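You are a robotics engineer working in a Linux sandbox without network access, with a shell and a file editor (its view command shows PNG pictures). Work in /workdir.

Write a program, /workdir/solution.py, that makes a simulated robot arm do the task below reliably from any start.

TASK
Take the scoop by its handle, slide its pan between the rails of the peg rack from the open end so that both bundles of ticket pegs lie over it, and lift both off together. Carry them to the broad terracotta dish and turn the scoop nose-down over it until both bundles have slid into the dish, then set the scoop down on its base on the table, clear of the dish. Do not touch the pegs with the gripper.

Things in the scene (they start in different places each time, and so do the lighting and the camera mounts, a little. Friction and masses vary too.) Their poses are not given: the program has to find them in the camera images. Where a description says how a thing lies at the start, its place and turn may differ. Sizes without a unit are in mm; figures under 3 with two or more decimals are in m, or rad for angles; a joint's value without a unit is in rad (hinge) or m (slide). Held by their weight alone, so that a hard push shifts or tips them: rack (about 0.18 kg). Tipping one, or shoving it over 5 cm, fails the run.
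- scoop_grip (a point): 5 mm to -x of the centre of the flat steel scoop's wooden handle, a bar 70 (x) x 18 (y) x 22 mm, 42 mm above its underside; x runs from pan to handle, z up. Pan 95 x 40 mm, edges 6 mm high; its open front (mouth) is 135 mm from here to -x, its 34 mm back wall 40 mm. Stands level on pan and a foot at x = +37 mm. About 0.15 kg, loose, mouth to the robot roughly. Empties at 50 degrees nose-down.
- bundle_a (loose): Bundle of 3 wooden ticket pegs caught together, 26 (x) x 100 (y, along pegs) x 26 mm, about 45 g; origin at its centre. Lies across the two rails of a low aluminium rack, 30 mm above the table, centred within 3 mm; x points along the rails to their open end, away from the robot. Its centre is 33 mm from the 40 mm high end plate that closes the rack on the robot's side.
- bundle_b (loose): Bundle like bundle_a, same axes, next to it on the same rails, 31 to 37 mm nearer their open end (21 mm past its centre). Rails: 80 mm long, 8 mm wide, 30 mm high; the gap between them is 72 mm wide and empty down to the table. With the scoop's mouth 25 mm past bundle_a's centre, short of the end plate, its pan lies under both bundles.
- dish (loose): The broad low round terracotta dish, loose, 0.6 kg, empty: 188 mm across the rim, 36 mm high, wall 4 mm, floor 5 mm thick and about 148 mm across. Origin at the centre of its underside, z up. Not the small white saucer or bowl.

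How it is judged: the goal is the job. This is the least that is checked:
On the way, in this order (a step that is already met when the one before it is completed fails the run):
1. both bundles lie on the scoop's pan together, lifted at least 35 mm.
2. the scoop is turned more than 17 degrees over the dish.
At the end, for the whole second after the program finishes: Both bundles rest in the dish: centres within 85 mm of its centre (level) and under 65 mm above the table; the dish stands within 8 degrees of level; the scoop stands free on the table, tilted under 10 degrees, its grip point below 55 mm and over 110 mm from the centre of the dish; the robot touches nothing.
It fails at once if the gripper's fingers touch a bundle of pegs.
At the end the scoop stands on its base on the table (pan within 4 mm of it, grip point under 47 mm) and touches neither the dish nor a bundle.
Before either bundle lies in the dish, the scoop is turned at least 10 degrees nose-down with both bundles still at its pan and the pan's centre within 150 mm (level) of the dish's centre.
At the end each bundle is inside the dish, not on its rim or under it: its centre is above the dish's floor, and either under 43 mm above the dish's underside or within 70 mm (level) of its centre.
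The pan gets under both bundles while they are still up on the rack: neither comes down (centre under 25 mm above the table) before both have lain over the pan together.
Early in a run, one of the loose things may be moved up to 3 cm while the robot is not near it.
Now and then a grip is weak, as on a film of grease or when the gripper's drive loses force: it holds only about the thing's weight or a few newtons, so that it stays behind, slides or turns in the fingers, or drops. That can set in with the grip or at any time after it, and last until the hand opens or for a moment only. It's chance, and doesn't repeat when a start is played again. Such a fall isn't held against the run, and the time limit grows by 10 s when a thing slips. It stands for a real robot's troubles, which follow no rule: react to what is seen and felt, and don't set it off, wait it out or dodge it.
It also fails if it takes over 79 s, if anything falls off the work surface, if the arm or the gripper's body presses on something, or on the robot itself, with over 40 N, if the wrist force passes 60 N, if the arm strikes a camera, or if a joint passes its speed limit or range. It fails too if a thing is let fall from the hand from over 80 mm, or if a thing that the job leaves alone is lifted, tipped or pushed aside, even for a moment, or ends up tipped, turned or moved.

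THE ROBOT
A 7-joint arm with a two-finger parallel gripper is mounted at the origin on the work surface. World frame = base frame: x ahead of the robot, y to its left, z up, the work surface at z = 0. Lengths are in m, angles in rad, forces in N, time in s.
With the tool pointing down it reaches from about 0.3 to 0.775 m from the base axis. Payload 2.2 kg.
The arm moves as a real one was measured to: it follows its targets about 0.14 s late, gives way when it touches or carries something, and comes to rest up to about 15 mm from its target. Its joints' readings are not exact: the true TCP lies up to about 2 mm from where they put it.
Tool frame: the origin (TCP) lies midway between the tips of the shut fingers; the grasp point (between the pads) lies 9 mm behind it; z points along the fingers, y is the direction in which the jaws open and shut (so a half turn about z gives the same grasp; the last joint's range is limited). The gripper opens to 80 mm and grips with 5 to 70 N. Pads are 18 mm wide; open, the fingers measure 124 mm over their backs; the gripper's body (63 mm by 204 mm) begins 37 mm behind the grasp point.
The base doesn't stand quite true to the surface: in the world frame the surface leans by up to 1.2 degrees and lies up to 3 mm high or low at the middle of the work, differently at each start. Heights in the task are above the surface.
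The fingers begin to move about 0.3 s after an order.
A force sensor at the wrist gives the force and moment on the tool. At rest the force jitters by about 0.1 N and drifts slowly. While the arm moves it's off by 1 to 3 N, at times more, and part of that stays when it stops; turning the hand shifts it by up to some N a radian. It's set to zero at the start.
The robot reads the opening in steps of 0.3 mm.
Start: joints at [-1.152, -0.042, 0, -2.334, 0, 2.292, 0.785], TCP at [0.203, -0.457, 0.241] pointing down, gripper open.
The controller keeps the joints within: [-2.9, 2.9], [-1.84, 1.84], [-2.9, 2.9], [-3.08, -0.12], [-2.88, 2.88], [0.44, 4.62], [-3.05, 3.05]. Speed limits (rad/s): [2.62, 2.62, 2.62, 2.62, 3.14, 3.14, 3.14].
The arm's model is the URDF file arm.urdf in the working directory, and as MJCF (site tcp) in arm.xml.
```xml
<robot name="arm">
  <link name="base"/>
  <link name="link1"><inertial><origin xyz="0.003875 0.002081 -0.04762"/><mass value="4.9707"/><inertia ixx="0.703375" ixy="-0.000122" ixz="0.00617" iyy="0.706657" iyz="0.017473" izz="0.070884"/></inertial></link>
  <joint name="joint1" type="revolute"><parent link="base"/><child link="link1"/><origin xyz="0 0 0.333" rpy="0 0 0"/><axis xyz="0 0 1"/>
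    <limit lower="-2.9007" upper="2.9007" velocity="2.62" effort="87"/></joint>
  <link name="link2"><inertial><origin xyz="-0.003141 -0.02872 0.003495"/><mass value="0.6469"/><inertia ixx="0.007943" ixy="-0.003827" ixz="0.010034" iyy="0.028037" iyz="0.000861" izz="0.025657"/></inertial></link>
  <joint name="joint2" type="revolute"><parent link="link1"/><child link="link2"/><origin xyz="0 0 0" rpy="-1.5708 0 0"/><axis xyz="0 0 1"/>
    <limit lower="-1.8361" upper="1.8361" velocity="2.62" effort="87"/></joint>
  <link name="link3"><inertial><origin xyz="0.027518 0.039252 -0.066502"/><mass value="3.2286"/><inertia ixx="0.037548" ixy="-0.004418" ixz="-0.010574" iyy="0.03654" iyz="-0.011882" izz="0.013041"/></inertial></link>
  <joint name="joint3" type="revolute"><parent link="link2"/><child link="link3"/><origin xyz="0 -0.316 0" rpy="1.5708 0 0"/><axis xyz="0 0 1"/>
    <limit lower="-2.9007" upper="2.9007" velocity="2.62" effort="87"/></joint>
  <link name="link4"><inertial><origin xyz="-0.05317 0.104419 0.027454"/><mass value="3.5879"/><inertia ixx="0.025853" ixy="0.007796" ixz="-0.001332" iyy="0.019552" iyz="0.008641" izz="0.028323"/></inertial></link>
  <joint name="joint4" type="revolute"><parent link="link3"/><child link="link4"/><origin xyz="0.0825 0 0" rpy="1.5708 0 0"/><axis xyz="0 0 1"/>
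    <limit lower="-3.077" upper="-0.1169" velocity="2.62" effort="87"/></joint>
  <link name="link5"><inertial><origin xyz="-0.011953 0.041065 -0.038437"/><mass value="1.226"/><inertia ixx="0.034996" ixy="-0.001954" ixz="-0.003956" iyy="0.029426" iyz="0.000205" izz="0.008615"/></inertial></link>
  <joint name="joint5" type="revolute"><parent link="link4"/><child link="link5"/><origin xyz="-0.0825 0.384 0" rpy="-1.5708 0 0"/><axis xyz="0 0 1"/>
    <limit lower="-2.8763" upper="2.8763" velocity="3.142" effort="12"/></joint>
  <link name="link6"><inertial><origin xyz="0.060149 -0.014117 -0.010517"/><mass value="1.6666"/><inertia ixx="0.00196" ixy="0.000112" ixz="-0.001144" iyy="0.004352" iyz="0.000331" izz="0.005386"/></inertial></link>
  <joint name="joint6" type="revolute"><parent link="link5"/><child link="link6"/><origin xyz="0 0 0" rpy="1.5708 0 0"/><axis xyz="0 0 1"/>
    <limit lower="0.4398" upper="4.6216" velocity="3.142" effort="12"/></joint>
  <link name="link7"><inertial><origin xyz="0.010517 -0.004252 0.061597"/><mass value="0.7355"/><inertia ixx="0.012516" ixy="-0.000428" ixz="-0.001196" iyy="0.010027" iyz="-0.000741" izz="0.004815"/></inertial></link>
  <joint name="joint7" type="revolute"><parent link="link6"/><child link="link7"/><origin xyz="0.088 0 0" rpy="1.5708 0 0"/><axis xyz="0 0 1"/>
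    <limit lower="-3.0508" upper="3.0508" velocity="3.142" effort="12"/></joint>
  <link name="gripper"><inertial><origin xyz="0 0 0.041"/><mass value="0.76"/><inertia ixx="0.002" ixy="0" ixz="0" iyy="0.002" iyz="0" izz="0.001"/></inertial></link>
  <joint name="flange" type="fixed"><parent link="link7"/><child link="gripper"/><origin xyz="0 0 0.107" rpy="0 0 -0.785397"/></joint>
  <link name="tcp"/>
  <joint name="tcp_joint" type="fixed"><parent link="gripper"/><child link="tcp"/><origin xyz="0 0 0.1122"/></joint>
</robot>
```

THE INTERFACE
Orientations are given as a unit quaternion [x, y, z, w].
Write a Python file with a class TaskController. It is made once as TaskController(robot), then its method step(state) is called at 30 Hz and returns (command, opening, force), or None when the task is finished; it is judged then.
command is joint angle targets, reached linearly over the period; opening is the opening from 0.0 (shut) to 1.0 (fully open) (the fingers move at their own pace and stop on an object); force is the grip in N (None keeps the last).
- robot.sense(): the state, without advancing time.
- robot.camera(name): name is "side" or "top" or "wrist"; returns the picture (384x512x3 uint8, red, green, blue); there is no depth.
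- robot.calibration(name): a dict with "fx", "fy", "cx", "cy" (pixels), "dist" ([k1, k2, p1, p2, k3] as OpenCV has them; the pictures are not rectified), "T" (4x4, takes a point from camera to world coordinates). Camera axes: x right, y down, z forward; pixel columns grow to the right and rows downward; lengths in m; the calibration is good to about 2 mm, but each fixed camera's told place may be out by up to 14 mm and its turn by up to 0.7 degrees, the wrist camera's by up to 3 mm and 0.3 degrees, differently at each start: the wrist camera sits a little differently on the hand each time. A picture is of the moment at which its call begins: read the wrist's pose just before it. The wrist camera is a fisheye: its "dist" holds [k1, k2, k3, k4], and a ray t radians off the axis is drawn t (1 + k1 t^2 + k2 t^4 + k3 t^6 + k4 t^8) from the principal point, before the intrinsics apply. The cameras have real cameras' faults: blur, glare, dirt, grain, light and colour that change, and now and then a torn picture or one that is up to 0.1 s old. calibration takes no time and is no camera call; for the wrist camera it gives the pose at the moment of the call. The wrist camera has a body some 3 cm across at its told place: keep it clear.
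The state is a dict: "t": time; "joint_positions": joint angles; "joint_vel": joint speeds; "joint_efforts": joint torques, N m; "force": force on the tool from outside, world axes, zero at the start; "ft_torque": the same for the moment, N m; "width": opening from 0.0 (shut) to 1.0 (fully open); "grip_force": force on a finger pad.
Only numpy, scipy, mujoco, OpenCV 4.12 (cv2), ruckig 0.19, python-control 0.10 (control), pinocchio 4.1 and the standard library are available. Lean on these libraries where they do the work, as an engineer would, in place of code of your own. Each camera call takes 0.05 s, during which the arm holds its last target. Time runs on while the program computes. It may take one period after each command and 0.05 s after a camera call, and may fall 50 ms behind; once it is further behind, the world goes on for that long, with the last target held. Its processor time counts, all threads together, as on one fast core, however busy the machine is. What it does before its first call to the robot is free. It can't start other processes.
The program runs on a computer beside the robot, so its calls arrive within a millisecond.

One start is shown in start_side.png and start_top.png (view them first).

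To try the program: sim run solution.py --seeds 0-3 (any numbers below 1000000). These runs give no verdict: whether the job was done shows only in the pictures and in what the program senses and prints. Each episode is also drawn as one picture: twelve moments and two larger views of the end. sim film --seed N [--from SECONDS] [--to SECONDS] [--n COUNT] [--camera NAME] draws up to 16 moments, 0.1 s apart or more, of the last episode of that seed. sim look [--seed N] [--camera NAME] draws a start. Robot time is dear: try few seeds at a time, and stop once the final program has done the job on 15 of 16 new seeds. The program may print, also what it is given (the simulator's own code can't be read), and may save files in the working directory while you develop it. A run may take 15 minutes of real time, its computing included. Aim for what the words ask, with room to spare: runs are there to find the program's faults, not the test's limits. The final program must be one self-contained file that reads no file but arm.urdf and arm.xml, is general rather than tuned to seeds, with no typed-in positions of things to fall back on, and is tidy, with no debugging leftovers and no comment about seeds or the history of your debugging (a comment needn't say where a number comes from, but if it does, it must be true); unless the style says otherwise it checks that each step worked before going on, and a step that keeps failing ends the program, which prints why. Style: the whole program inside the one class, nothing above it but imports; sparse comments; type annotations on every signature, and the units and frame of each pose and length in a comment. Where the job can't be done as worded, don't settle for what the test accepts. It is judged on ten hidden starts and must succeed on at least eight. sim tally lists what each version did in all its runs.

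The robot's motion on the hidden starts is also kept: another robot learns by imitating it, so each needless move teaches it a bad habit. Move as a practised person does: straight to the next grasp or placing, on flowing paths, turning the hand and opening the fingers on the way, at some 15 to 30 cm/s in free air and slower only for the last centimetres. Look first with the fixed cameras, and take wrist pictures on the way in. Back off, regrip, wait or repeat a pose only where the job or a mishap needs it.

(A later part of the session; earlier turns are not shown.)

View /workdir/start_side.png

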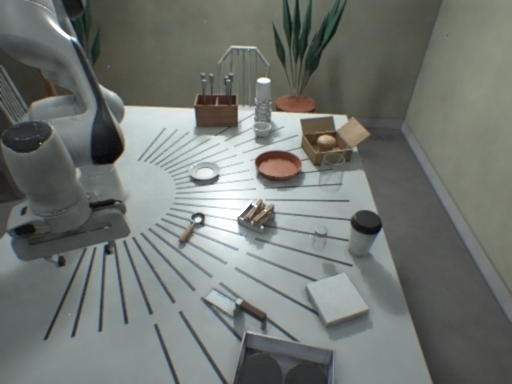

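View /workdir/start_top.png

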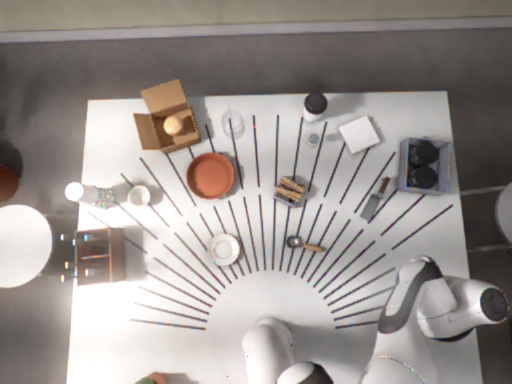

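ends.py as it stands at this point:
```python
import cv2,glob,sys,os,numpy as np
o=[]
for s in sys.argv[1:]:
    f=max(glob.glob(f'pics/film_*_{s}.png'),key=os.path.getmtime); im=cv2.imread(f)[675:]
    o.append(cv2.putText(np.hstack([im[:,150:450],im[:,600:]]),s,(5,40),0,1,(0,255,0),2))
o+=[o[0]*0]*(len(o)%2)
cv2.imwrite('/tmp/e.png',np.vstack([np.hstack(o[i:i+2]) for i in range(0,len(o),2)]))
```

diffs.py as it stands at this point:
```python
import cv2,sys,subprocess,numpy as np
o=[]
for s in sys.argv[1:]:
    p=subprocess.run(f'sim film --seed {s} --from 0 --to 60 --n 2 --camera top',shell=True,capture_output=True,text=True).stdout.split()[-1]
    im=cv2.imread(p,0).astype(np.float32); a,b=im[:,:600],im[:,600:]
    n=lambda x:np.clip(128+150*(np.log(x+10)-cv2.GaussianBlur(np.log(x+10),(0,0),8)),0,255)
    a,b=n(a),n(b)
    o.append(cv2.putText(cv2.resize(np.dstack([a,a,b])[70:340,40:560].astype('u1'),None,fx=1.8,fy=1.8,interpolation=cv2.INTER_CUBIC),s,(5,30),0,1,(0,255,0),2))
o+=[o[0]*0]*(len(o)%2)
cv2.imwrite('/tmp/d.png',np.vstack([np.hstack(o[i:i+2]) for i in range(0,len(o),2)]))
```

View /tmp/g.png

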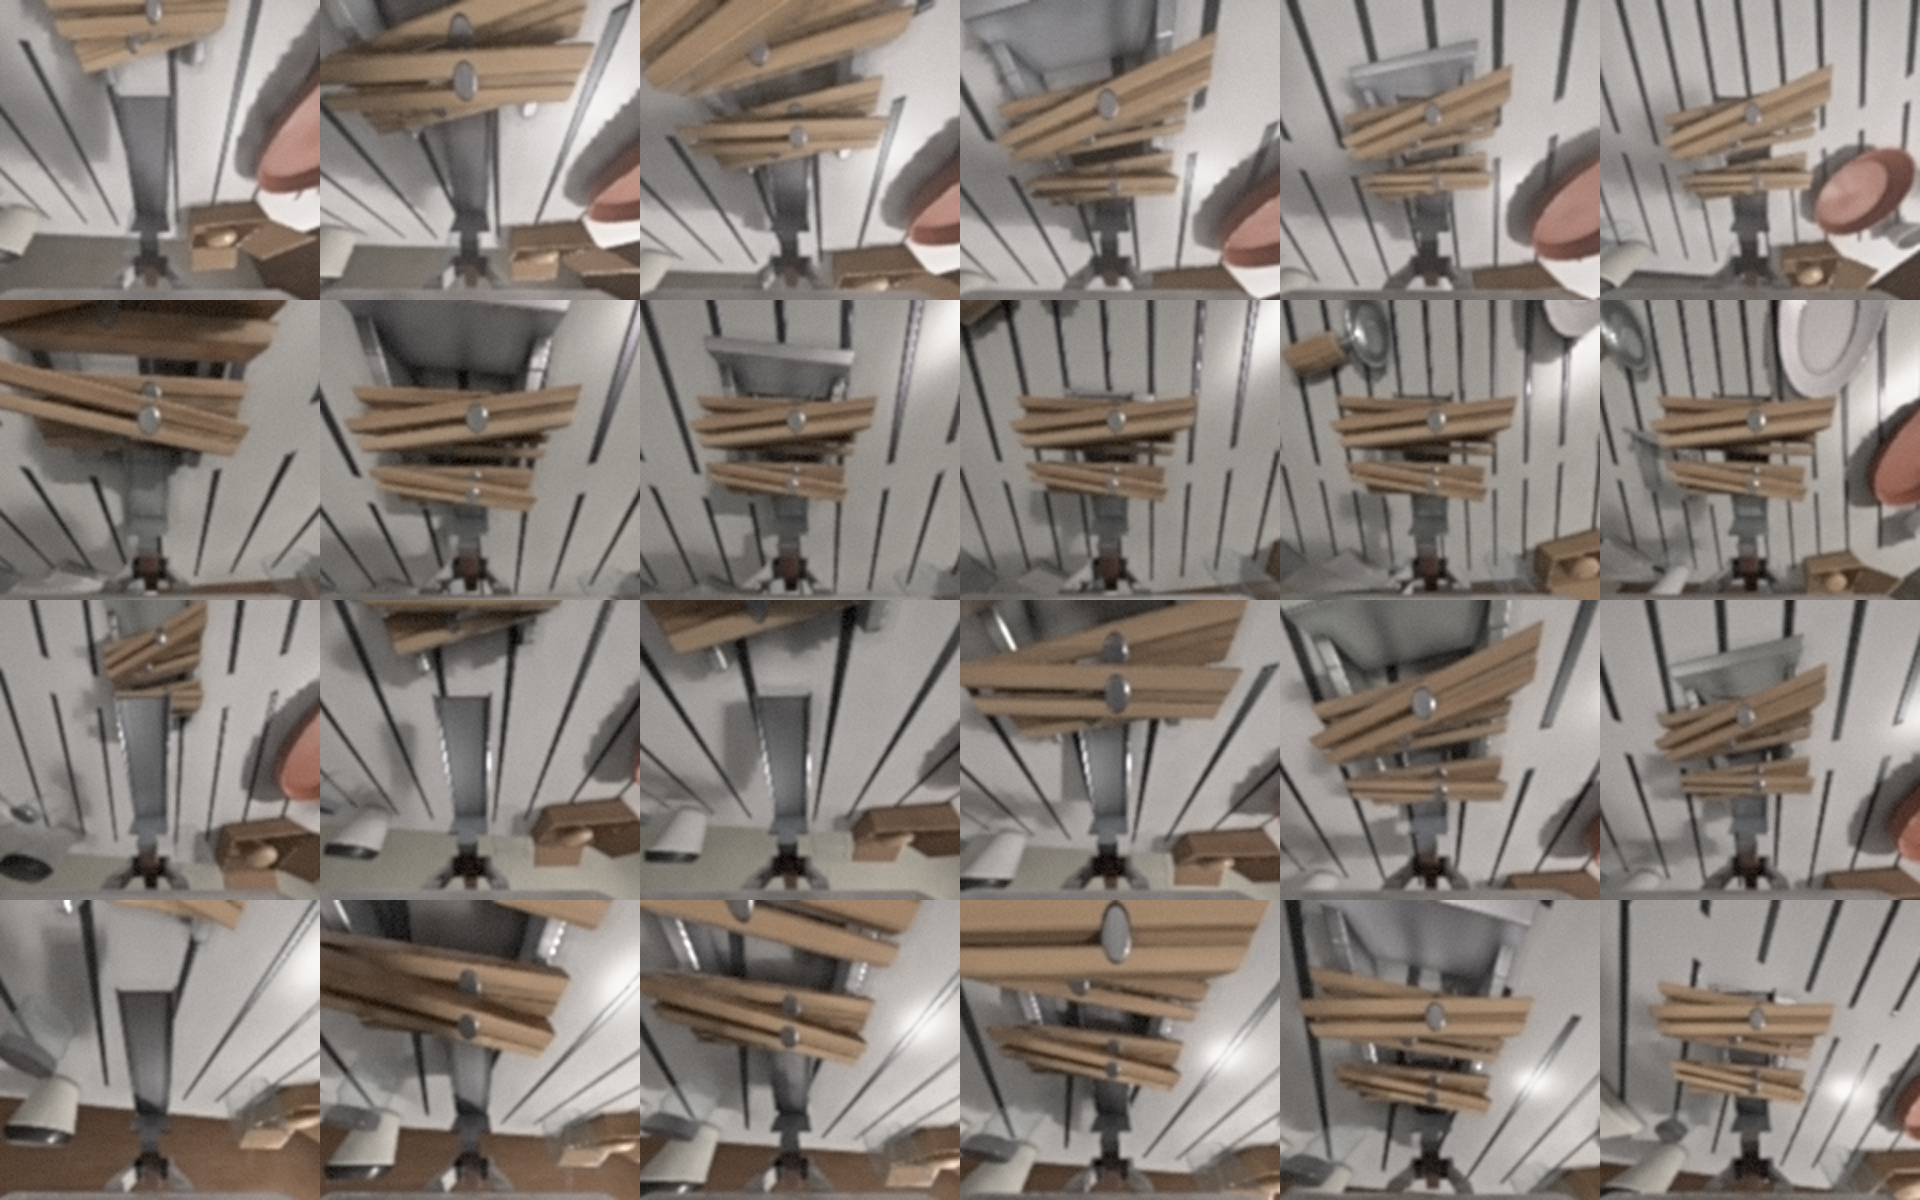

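```bash
cd /workdir && sim run solution.py --seeds 506-510 | grep -v drawn; python ends.py 506 507 508 509 510; sim tally | tail -1
```

View /tmp/e.png

```text
seed 506: ran (18.48 s, 0.22 s of it while the program computed)
  peaks (forces smoothed over 0.04 s; joint_speed as a share of its limit): {'wrist_N': 3.58, 'joint_speed': 0.6}
seed 507: ran (20.37 s, 0.35 s of it while the program computed)
  peaks (forces smoothed over 0.04 s; joint_speed as a share of its limit): {'wrist_N': 3.56, 'joint_speed': 0.64}
seed 508: ran (18.37 s, 0.2 s of it while the program computed)
  peaks (forces smoothed over 0.04 s; joint_speed as a share of its limit): {'wrist_N': 3.58, 'joint_speed': 0.64}
seed 509: ran (19.97 s, 0.38 s of it while the program computed)
  peaks (forces smoothed over 0.04 s; joint_speed as a share of its limit): {'wrist_N': 3.58, 'joint_speed': 0.65}
seed 510: ran (20.54 s, 0.39 s of it while the program computed)
  peaks (forces smoothed over 0.04 s; joint_speed as a share of its limit): {'wrist_N': 3.1, 'joint_speed': 0.65}
5 run
version 24, solution.py as it stands: 11 runs, on seeds 500-510; peak wrist force 4 N, highest fall 62 mm, largest shift of a thing to be left alone 3 mm
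```

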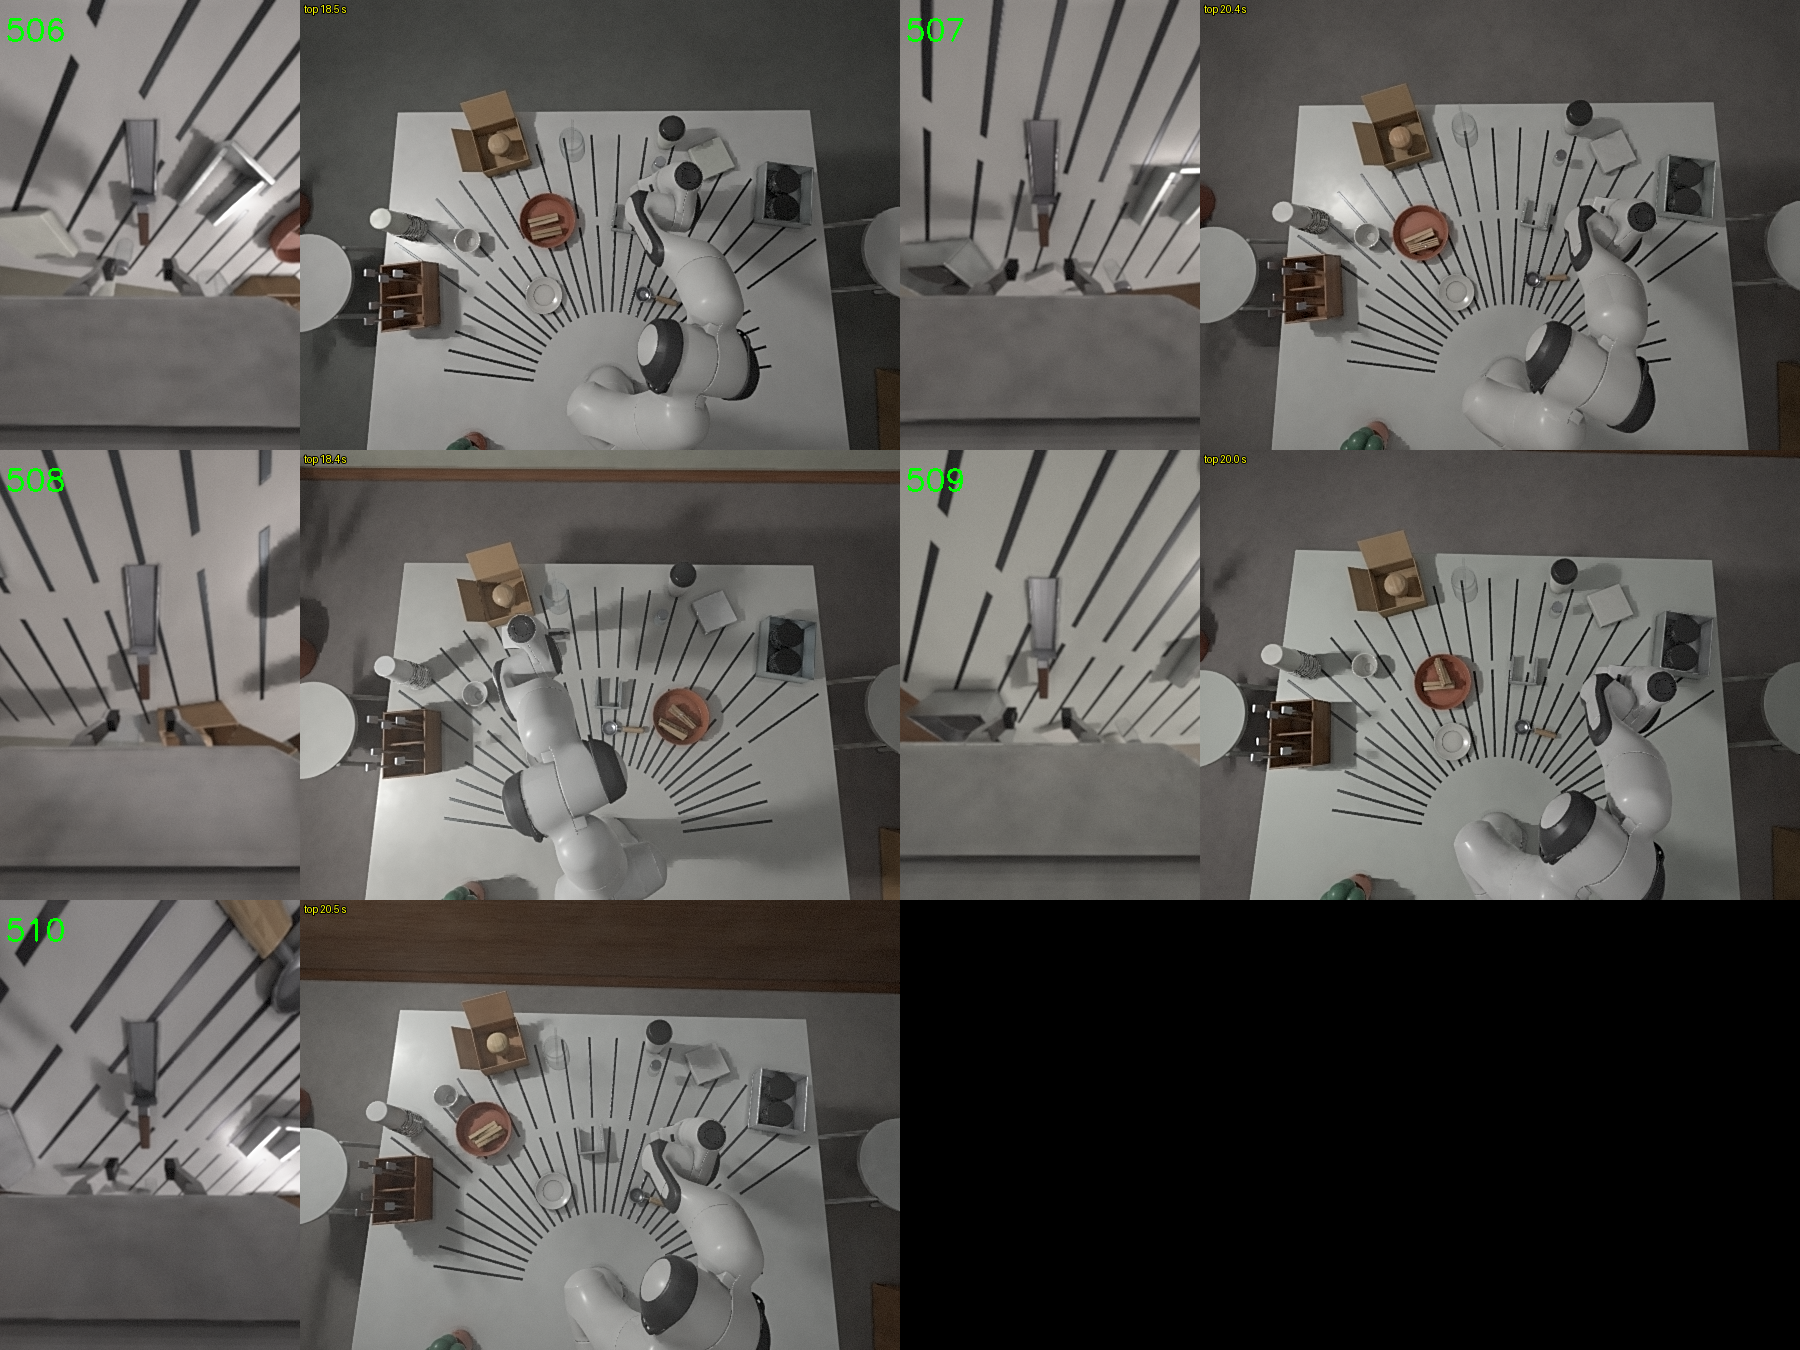

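```bash
cd /workdir && sim run solution.py --seeds 511-515 | grep -v drawn; python ends.py 511 512 513 514 515; sim tally | tail -1
```

View /tmp/e.png

```text
seed 511: ran (20.56 s, 0.26 s of it while the program computed)
  peaks (forces smoothed over 0.04 s; joint_speed as a share of its limit): {'wrist_N': 3.96, 'joint_speed': 0.62}
seed 512: ran (19.99 s, 0.34 s of it while the program computed)
  peaks (forces smoothed over 0.04 s; joint_speed as a share of its limit): {'wrist_N': 3.59, 'joint_speed': 0.55}
seed 513: ran (20.54 s, 0.34 s of it while the program computed)
  peaks (forces smoothed over 0.04 s; joint_speed as a share of its limit): {'wrist_N': 3.72, 'joint_speed': 0.55}
seed 514: ran (22.52 s, 0.35 s of it while the program computed)
  peaks (forces smoothed over 0.04 s; joint_speed as a share of its limit): {'wrist_N': 3.05, 'joint_speed': 0.57}
  printed:
    At 5.3 s the grip has lost its force
seed 515: ran (20.86 s, 0.38 s of it while the program computed)
  peaks (forces smoothed over 0.04 s; joint_speed as a share of its limit): {'wrist_N': 3.75, 'joint_speed': 0.59}
5 run
version 24, solution.py as it stands: 16 runs, on seeds 500-515; peak wrist force 4 N, highest fall 62 mm, largest shift of a thing to be left alone 30 mm
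```

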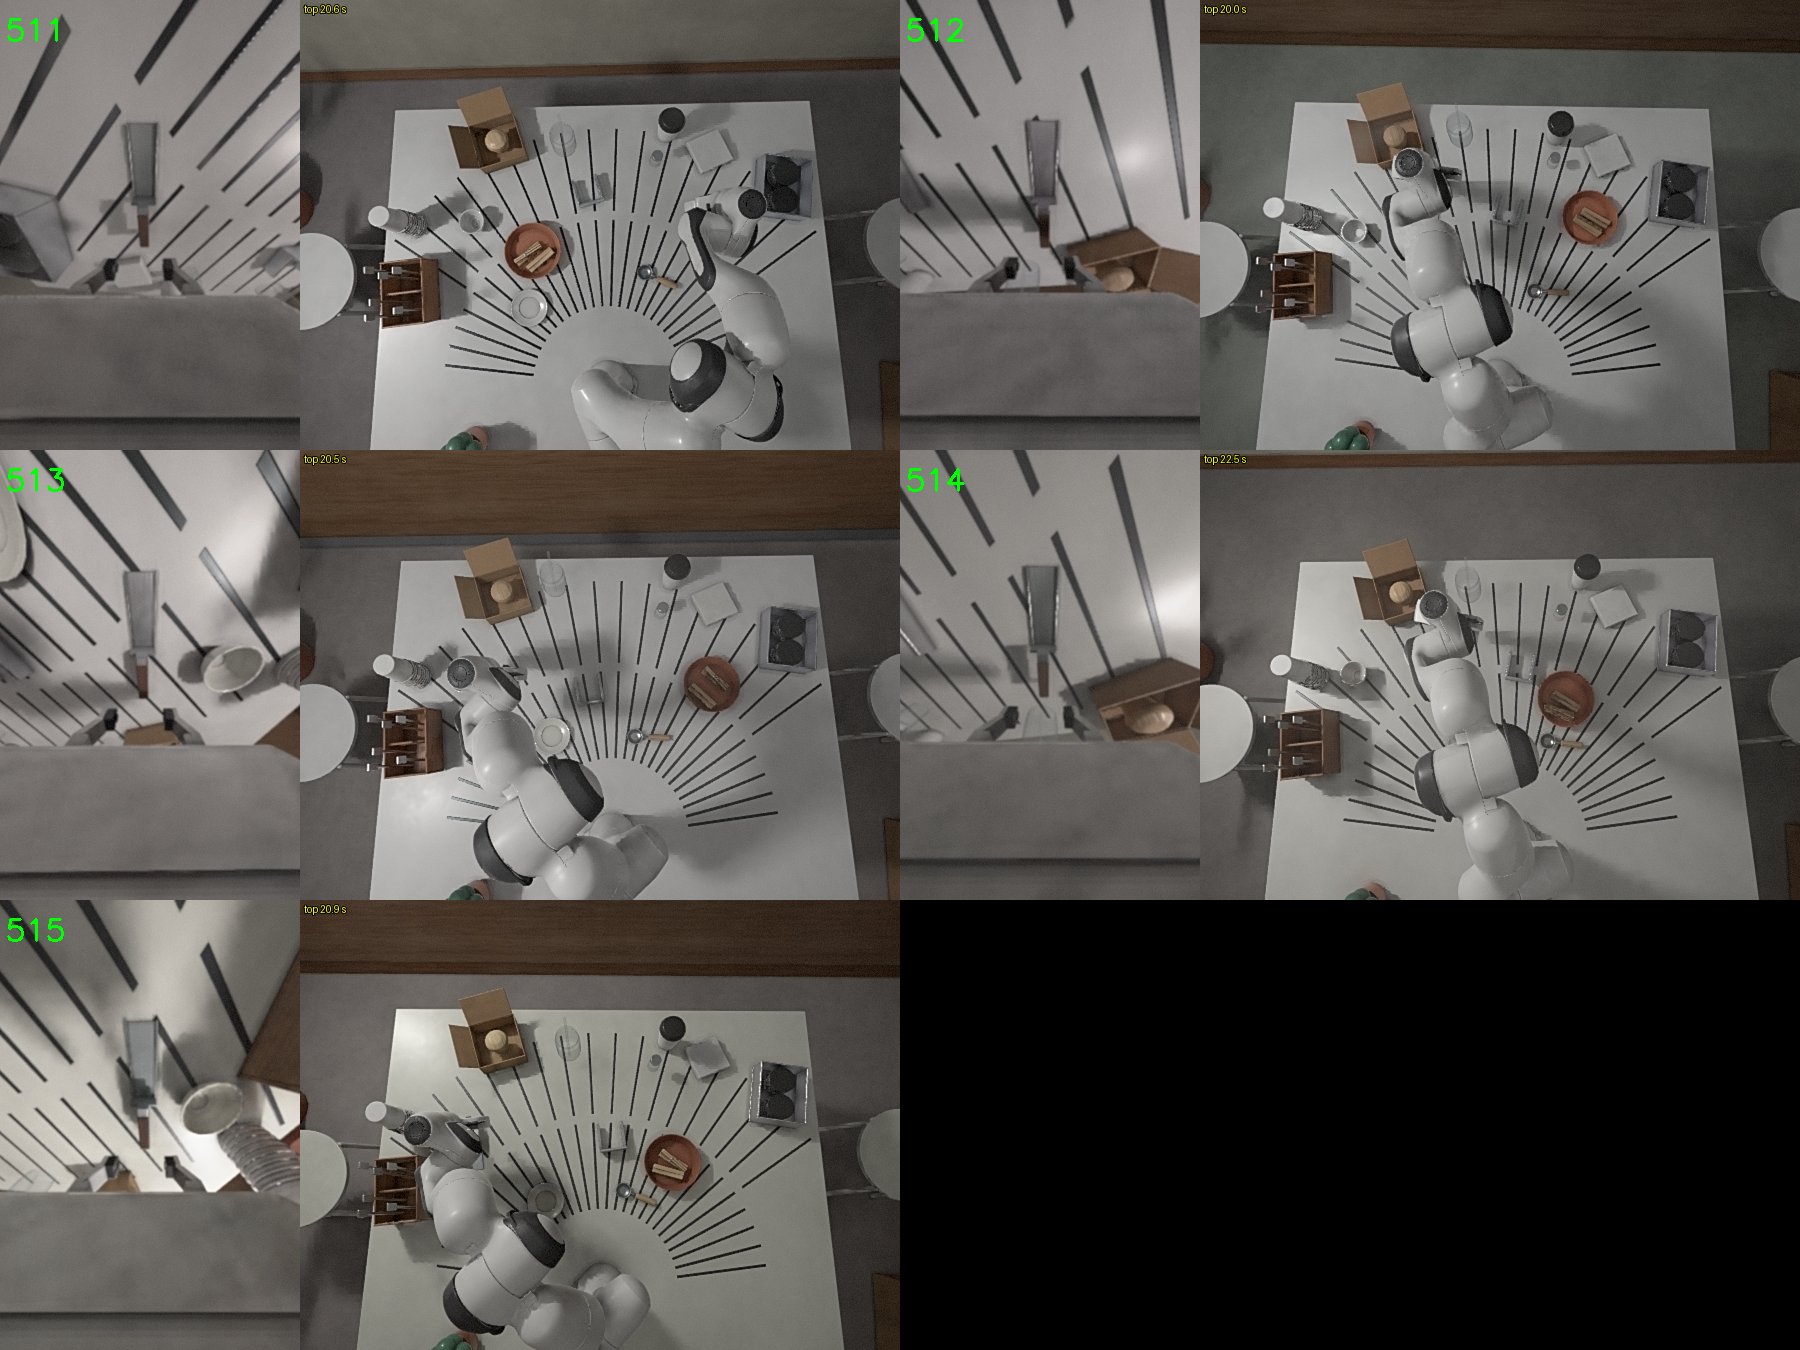

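```bash
cd /workdir && python diffs.py 511 512 513 514 515
```

View /tmp/d.png

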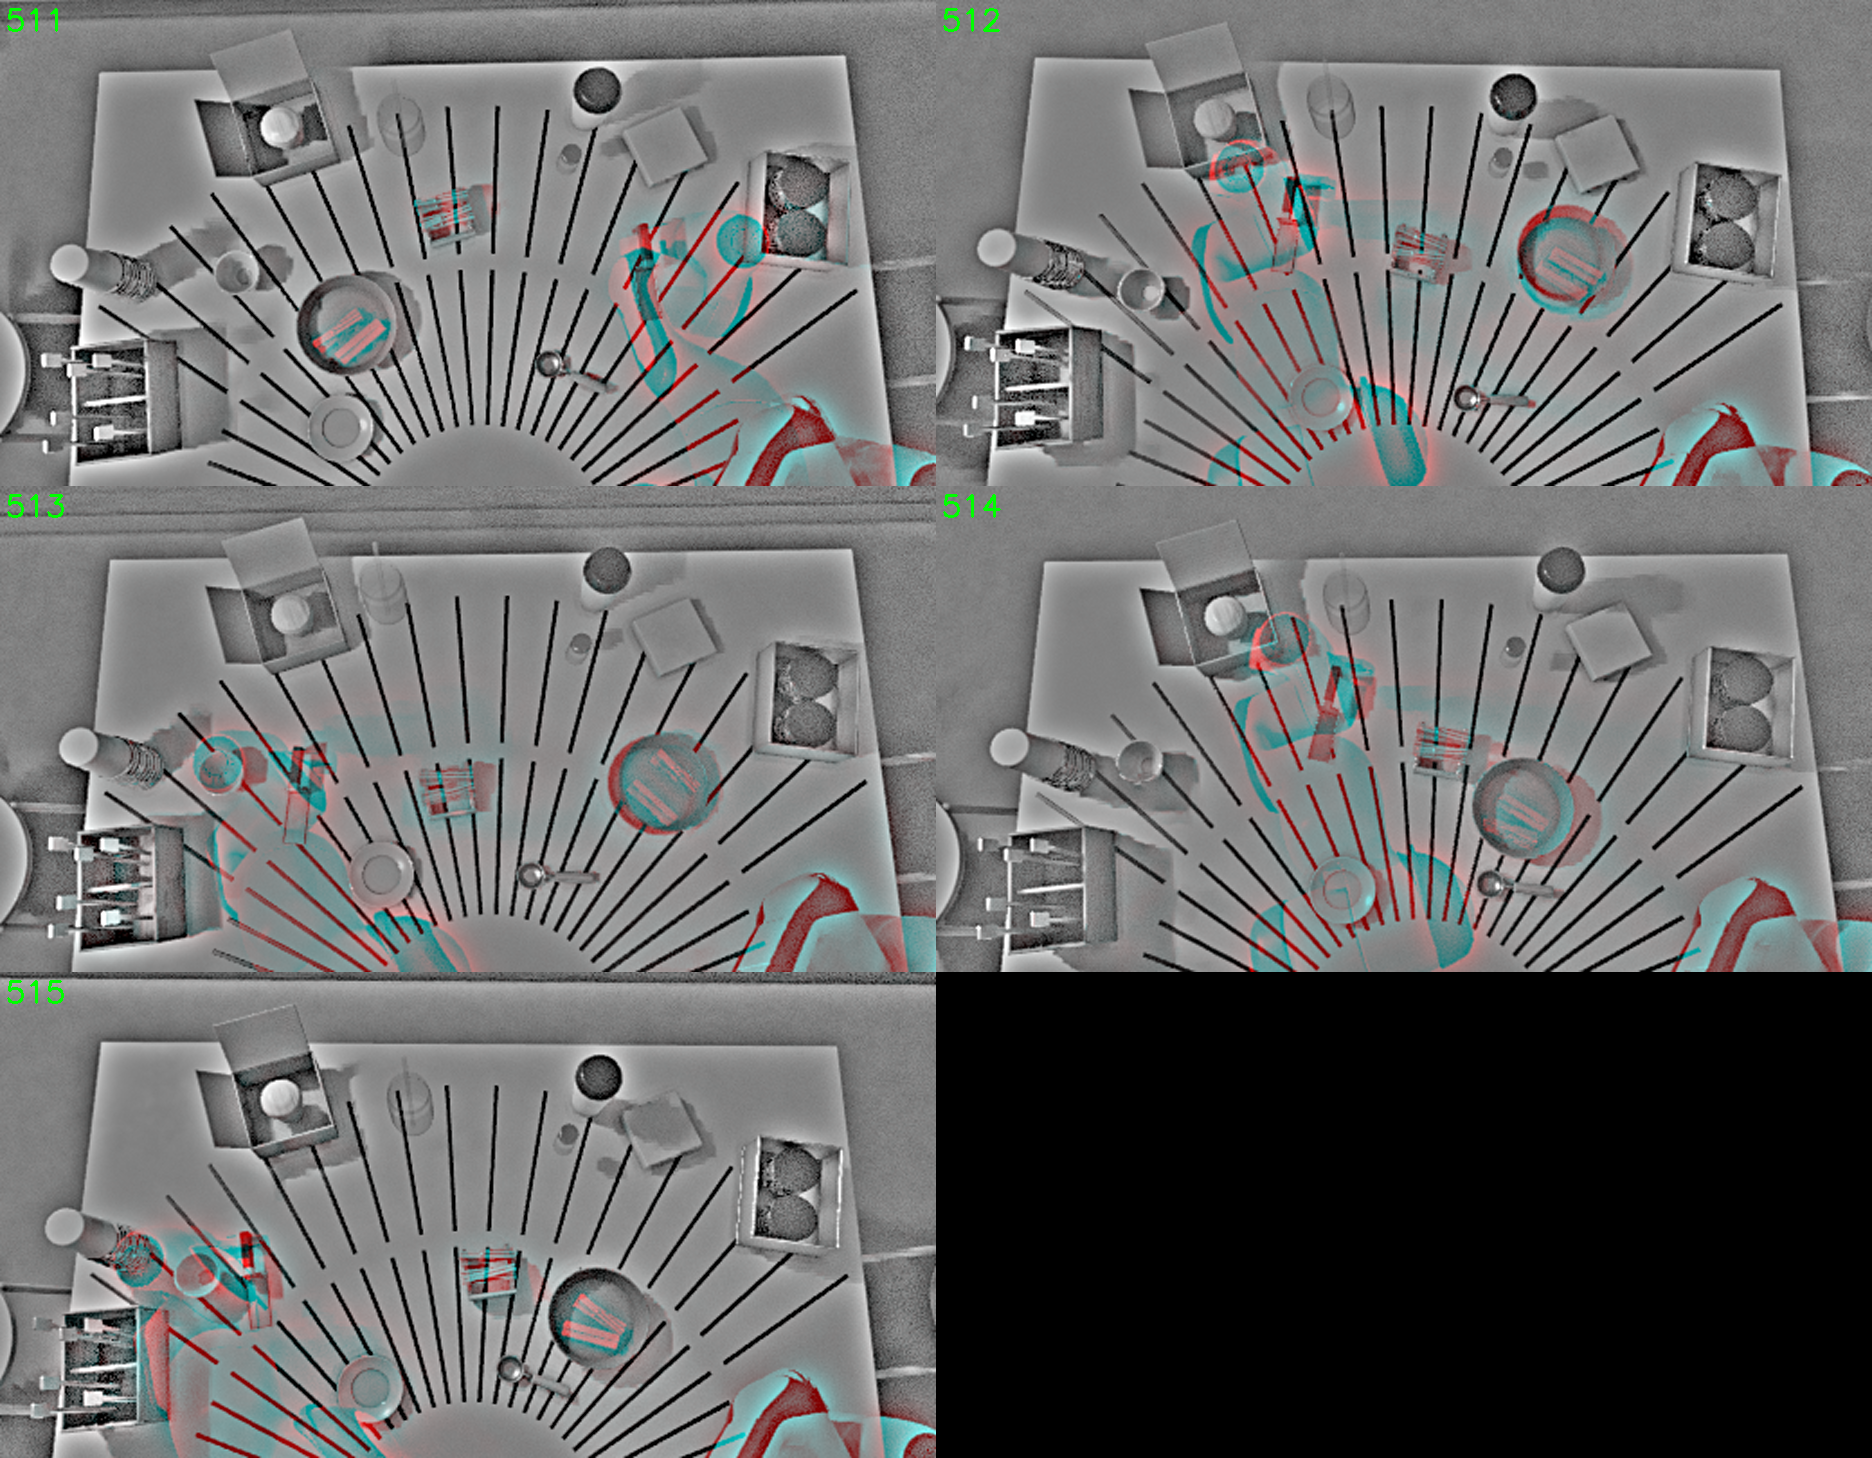

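```bash
cd /workdir && sed 's/--to 60/--to 13.3/' diffs.py > diffs2.py && python diffs2.py 511 512 513 514 515; python - <<'E'
import cv2,subprocess,numpy as np
R=[]
for s in (513,515):
    p=subprocess.run(f'sim film --seed {s} --from 4.2 --to 21 --n 2 --camera side',shell=True,capture_output=True,text=True).stdout.split()[-1]
    R.append(cv2.imread(p))
    p=subprocess.run(f'sim film --seed {s} --from 5 --to 18.6 --n 2 --camera wrist',shell=True,capture_output=True,text=True).stdout.split()[-1]
    R.append(cv2.imread(p)[:320])
cv2.imwrite('/tmp/g.png',np.vstack(R))
E
```

View /tmp/d.png

View /tmp/g.png

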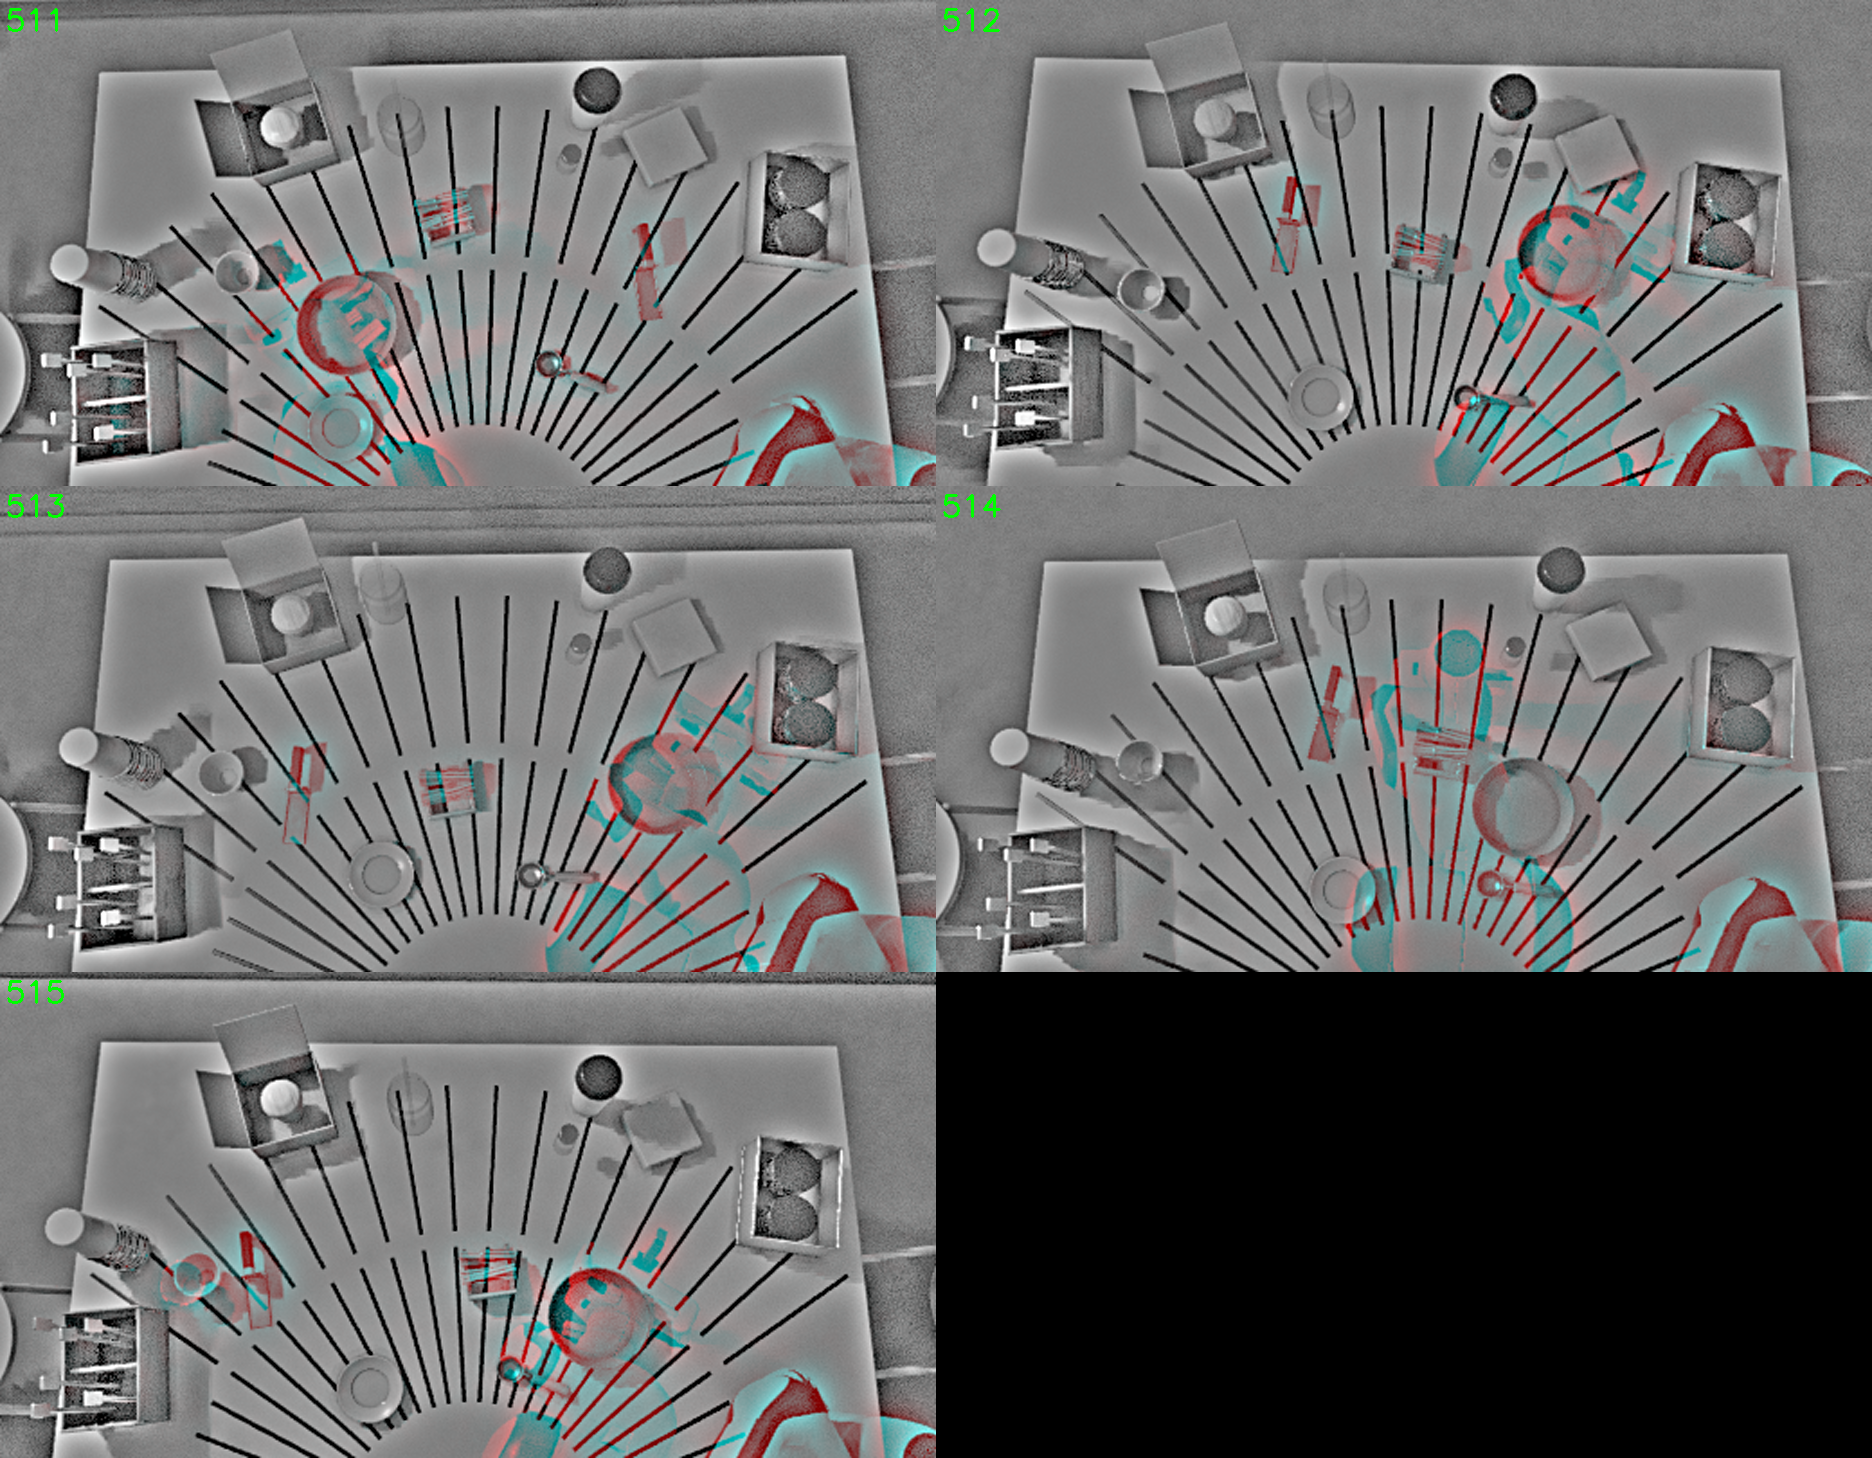

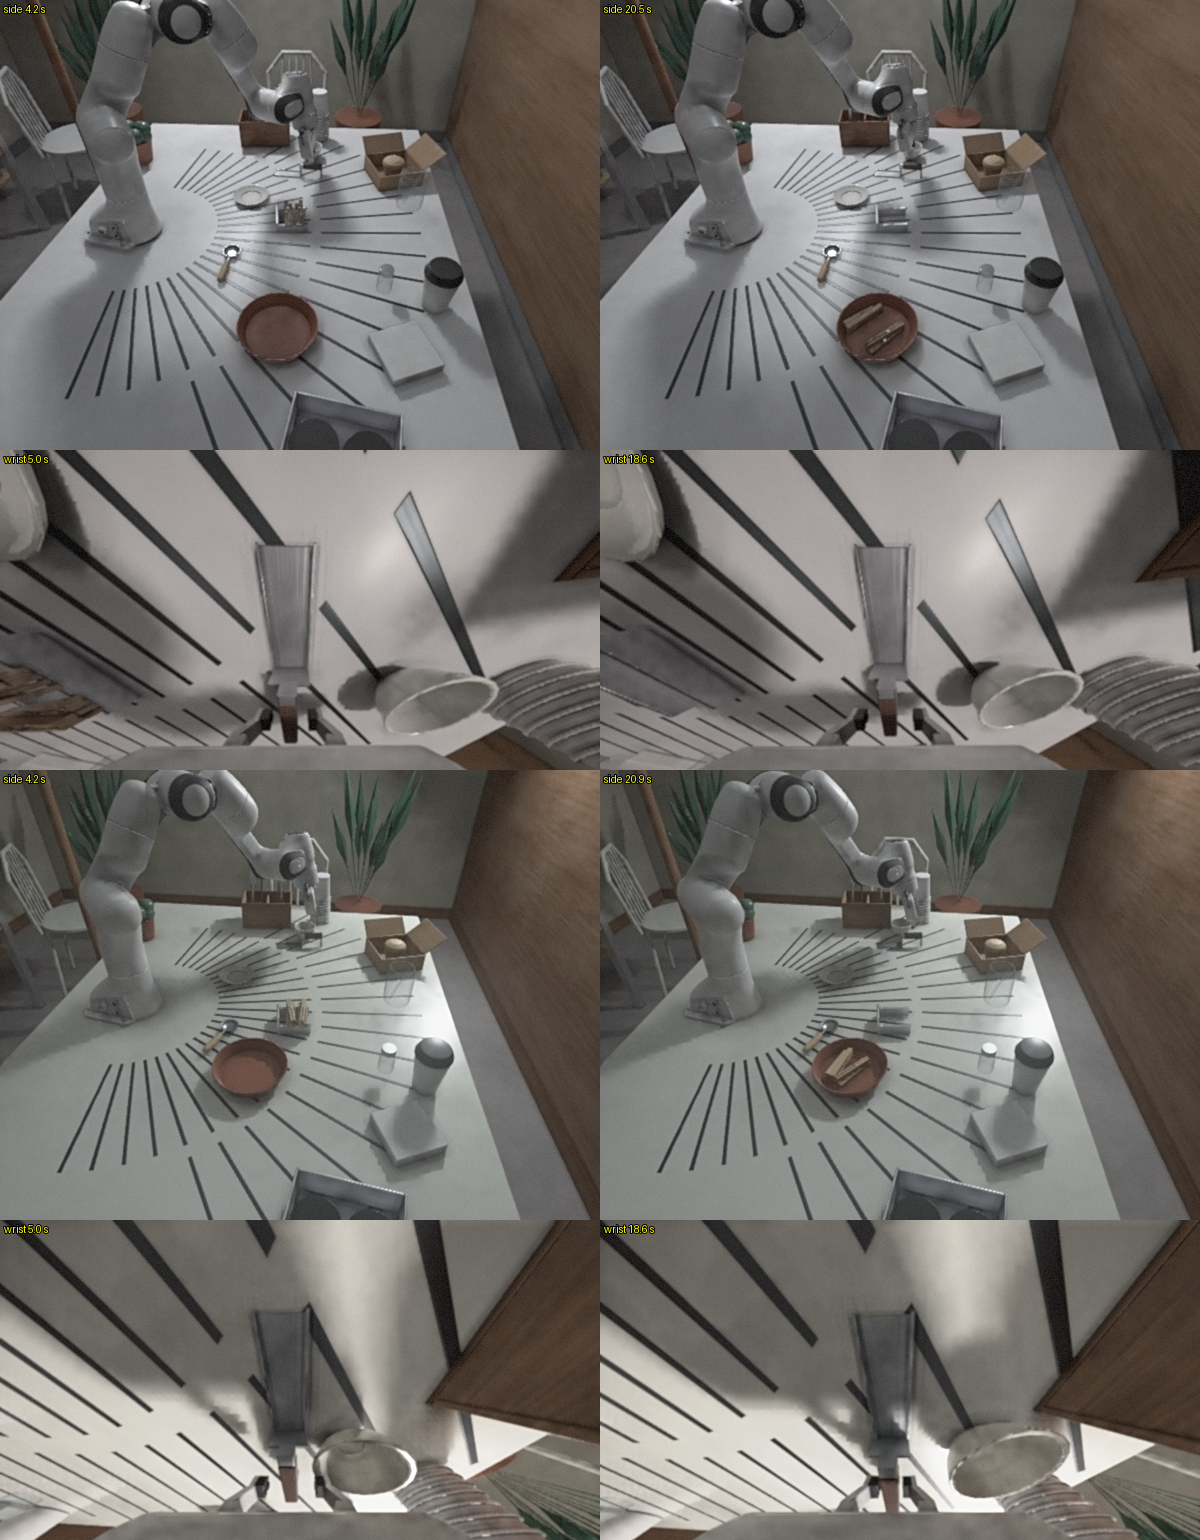

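```bash
cd /workdir && cp $(sim film --seed 515 --from 4.3 --to 5.7 --n 8 --camera wrist | awk '{print $NF}') /tmp/f.png; python - <<'E'
import ast
s=open('/workdir/solution.py').read(); t=ast.parse(s)
print([n.name for n in ast.walk(t) if isinstance(n,ast.FunctionDef) and (n.returns is None or any(a.annotation is None and a.arg!='self' for a in n.args.args))])
print([type(n).__name__ for n in t.body]); print([n.name for n in ast.walk(t) if isinstance(n,ast.FunctionDef) and s.count(n.name)<2])
E
grep -n "dbg\|seed\|open(\|pickle" solution.py; sim tally | tail -1
```

View /tmp/f.png

```text
[]
['Import', 'ImportFrom', 'Import', 'Import', 'Import', 'Import', 'ImportFrom', 'ImportFrom', 'ClassDef']
['__init__', 'step']
version 24, solution.py as it stands: 16 runs, on seeds 500-515; peak wrist force 4 N, highest fall 62 mm, largest shift of a thing to be left alone 30 mm
```

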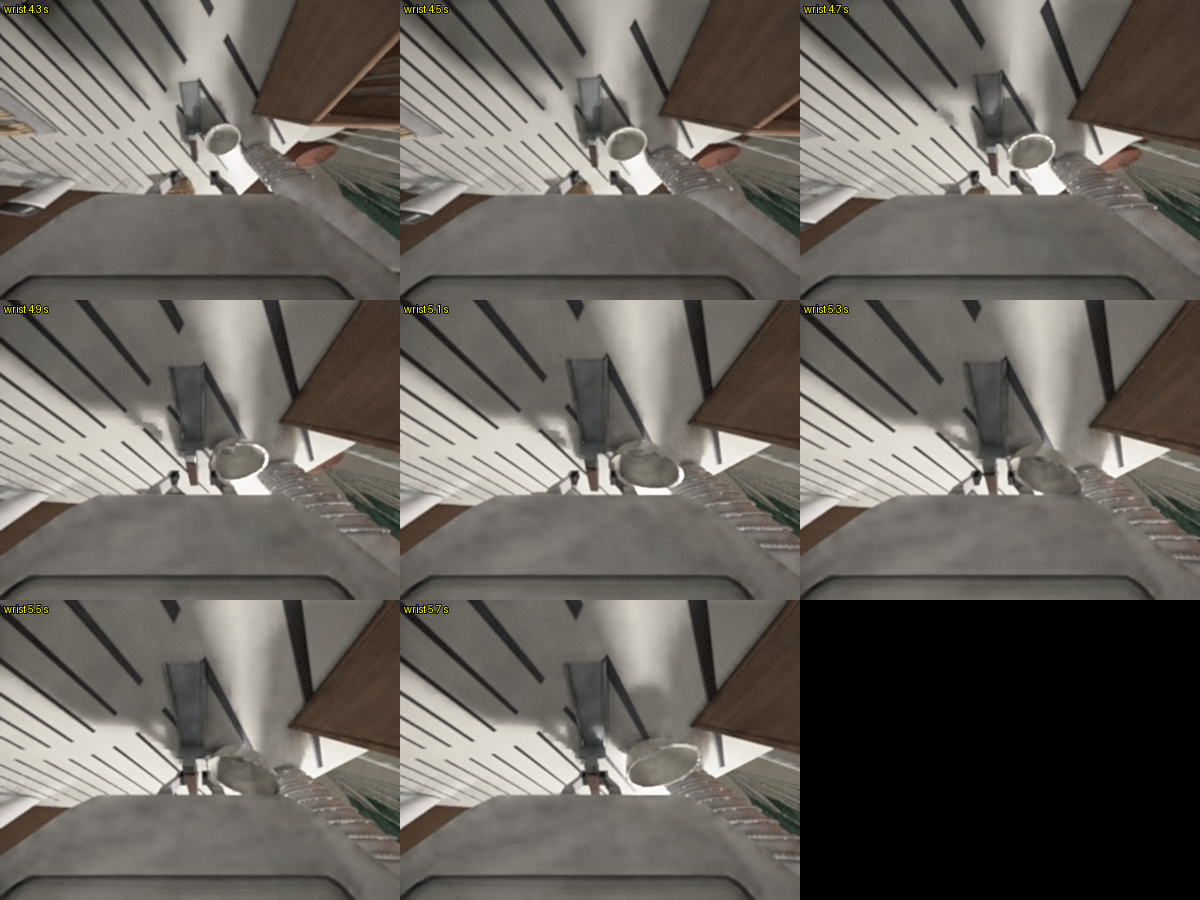

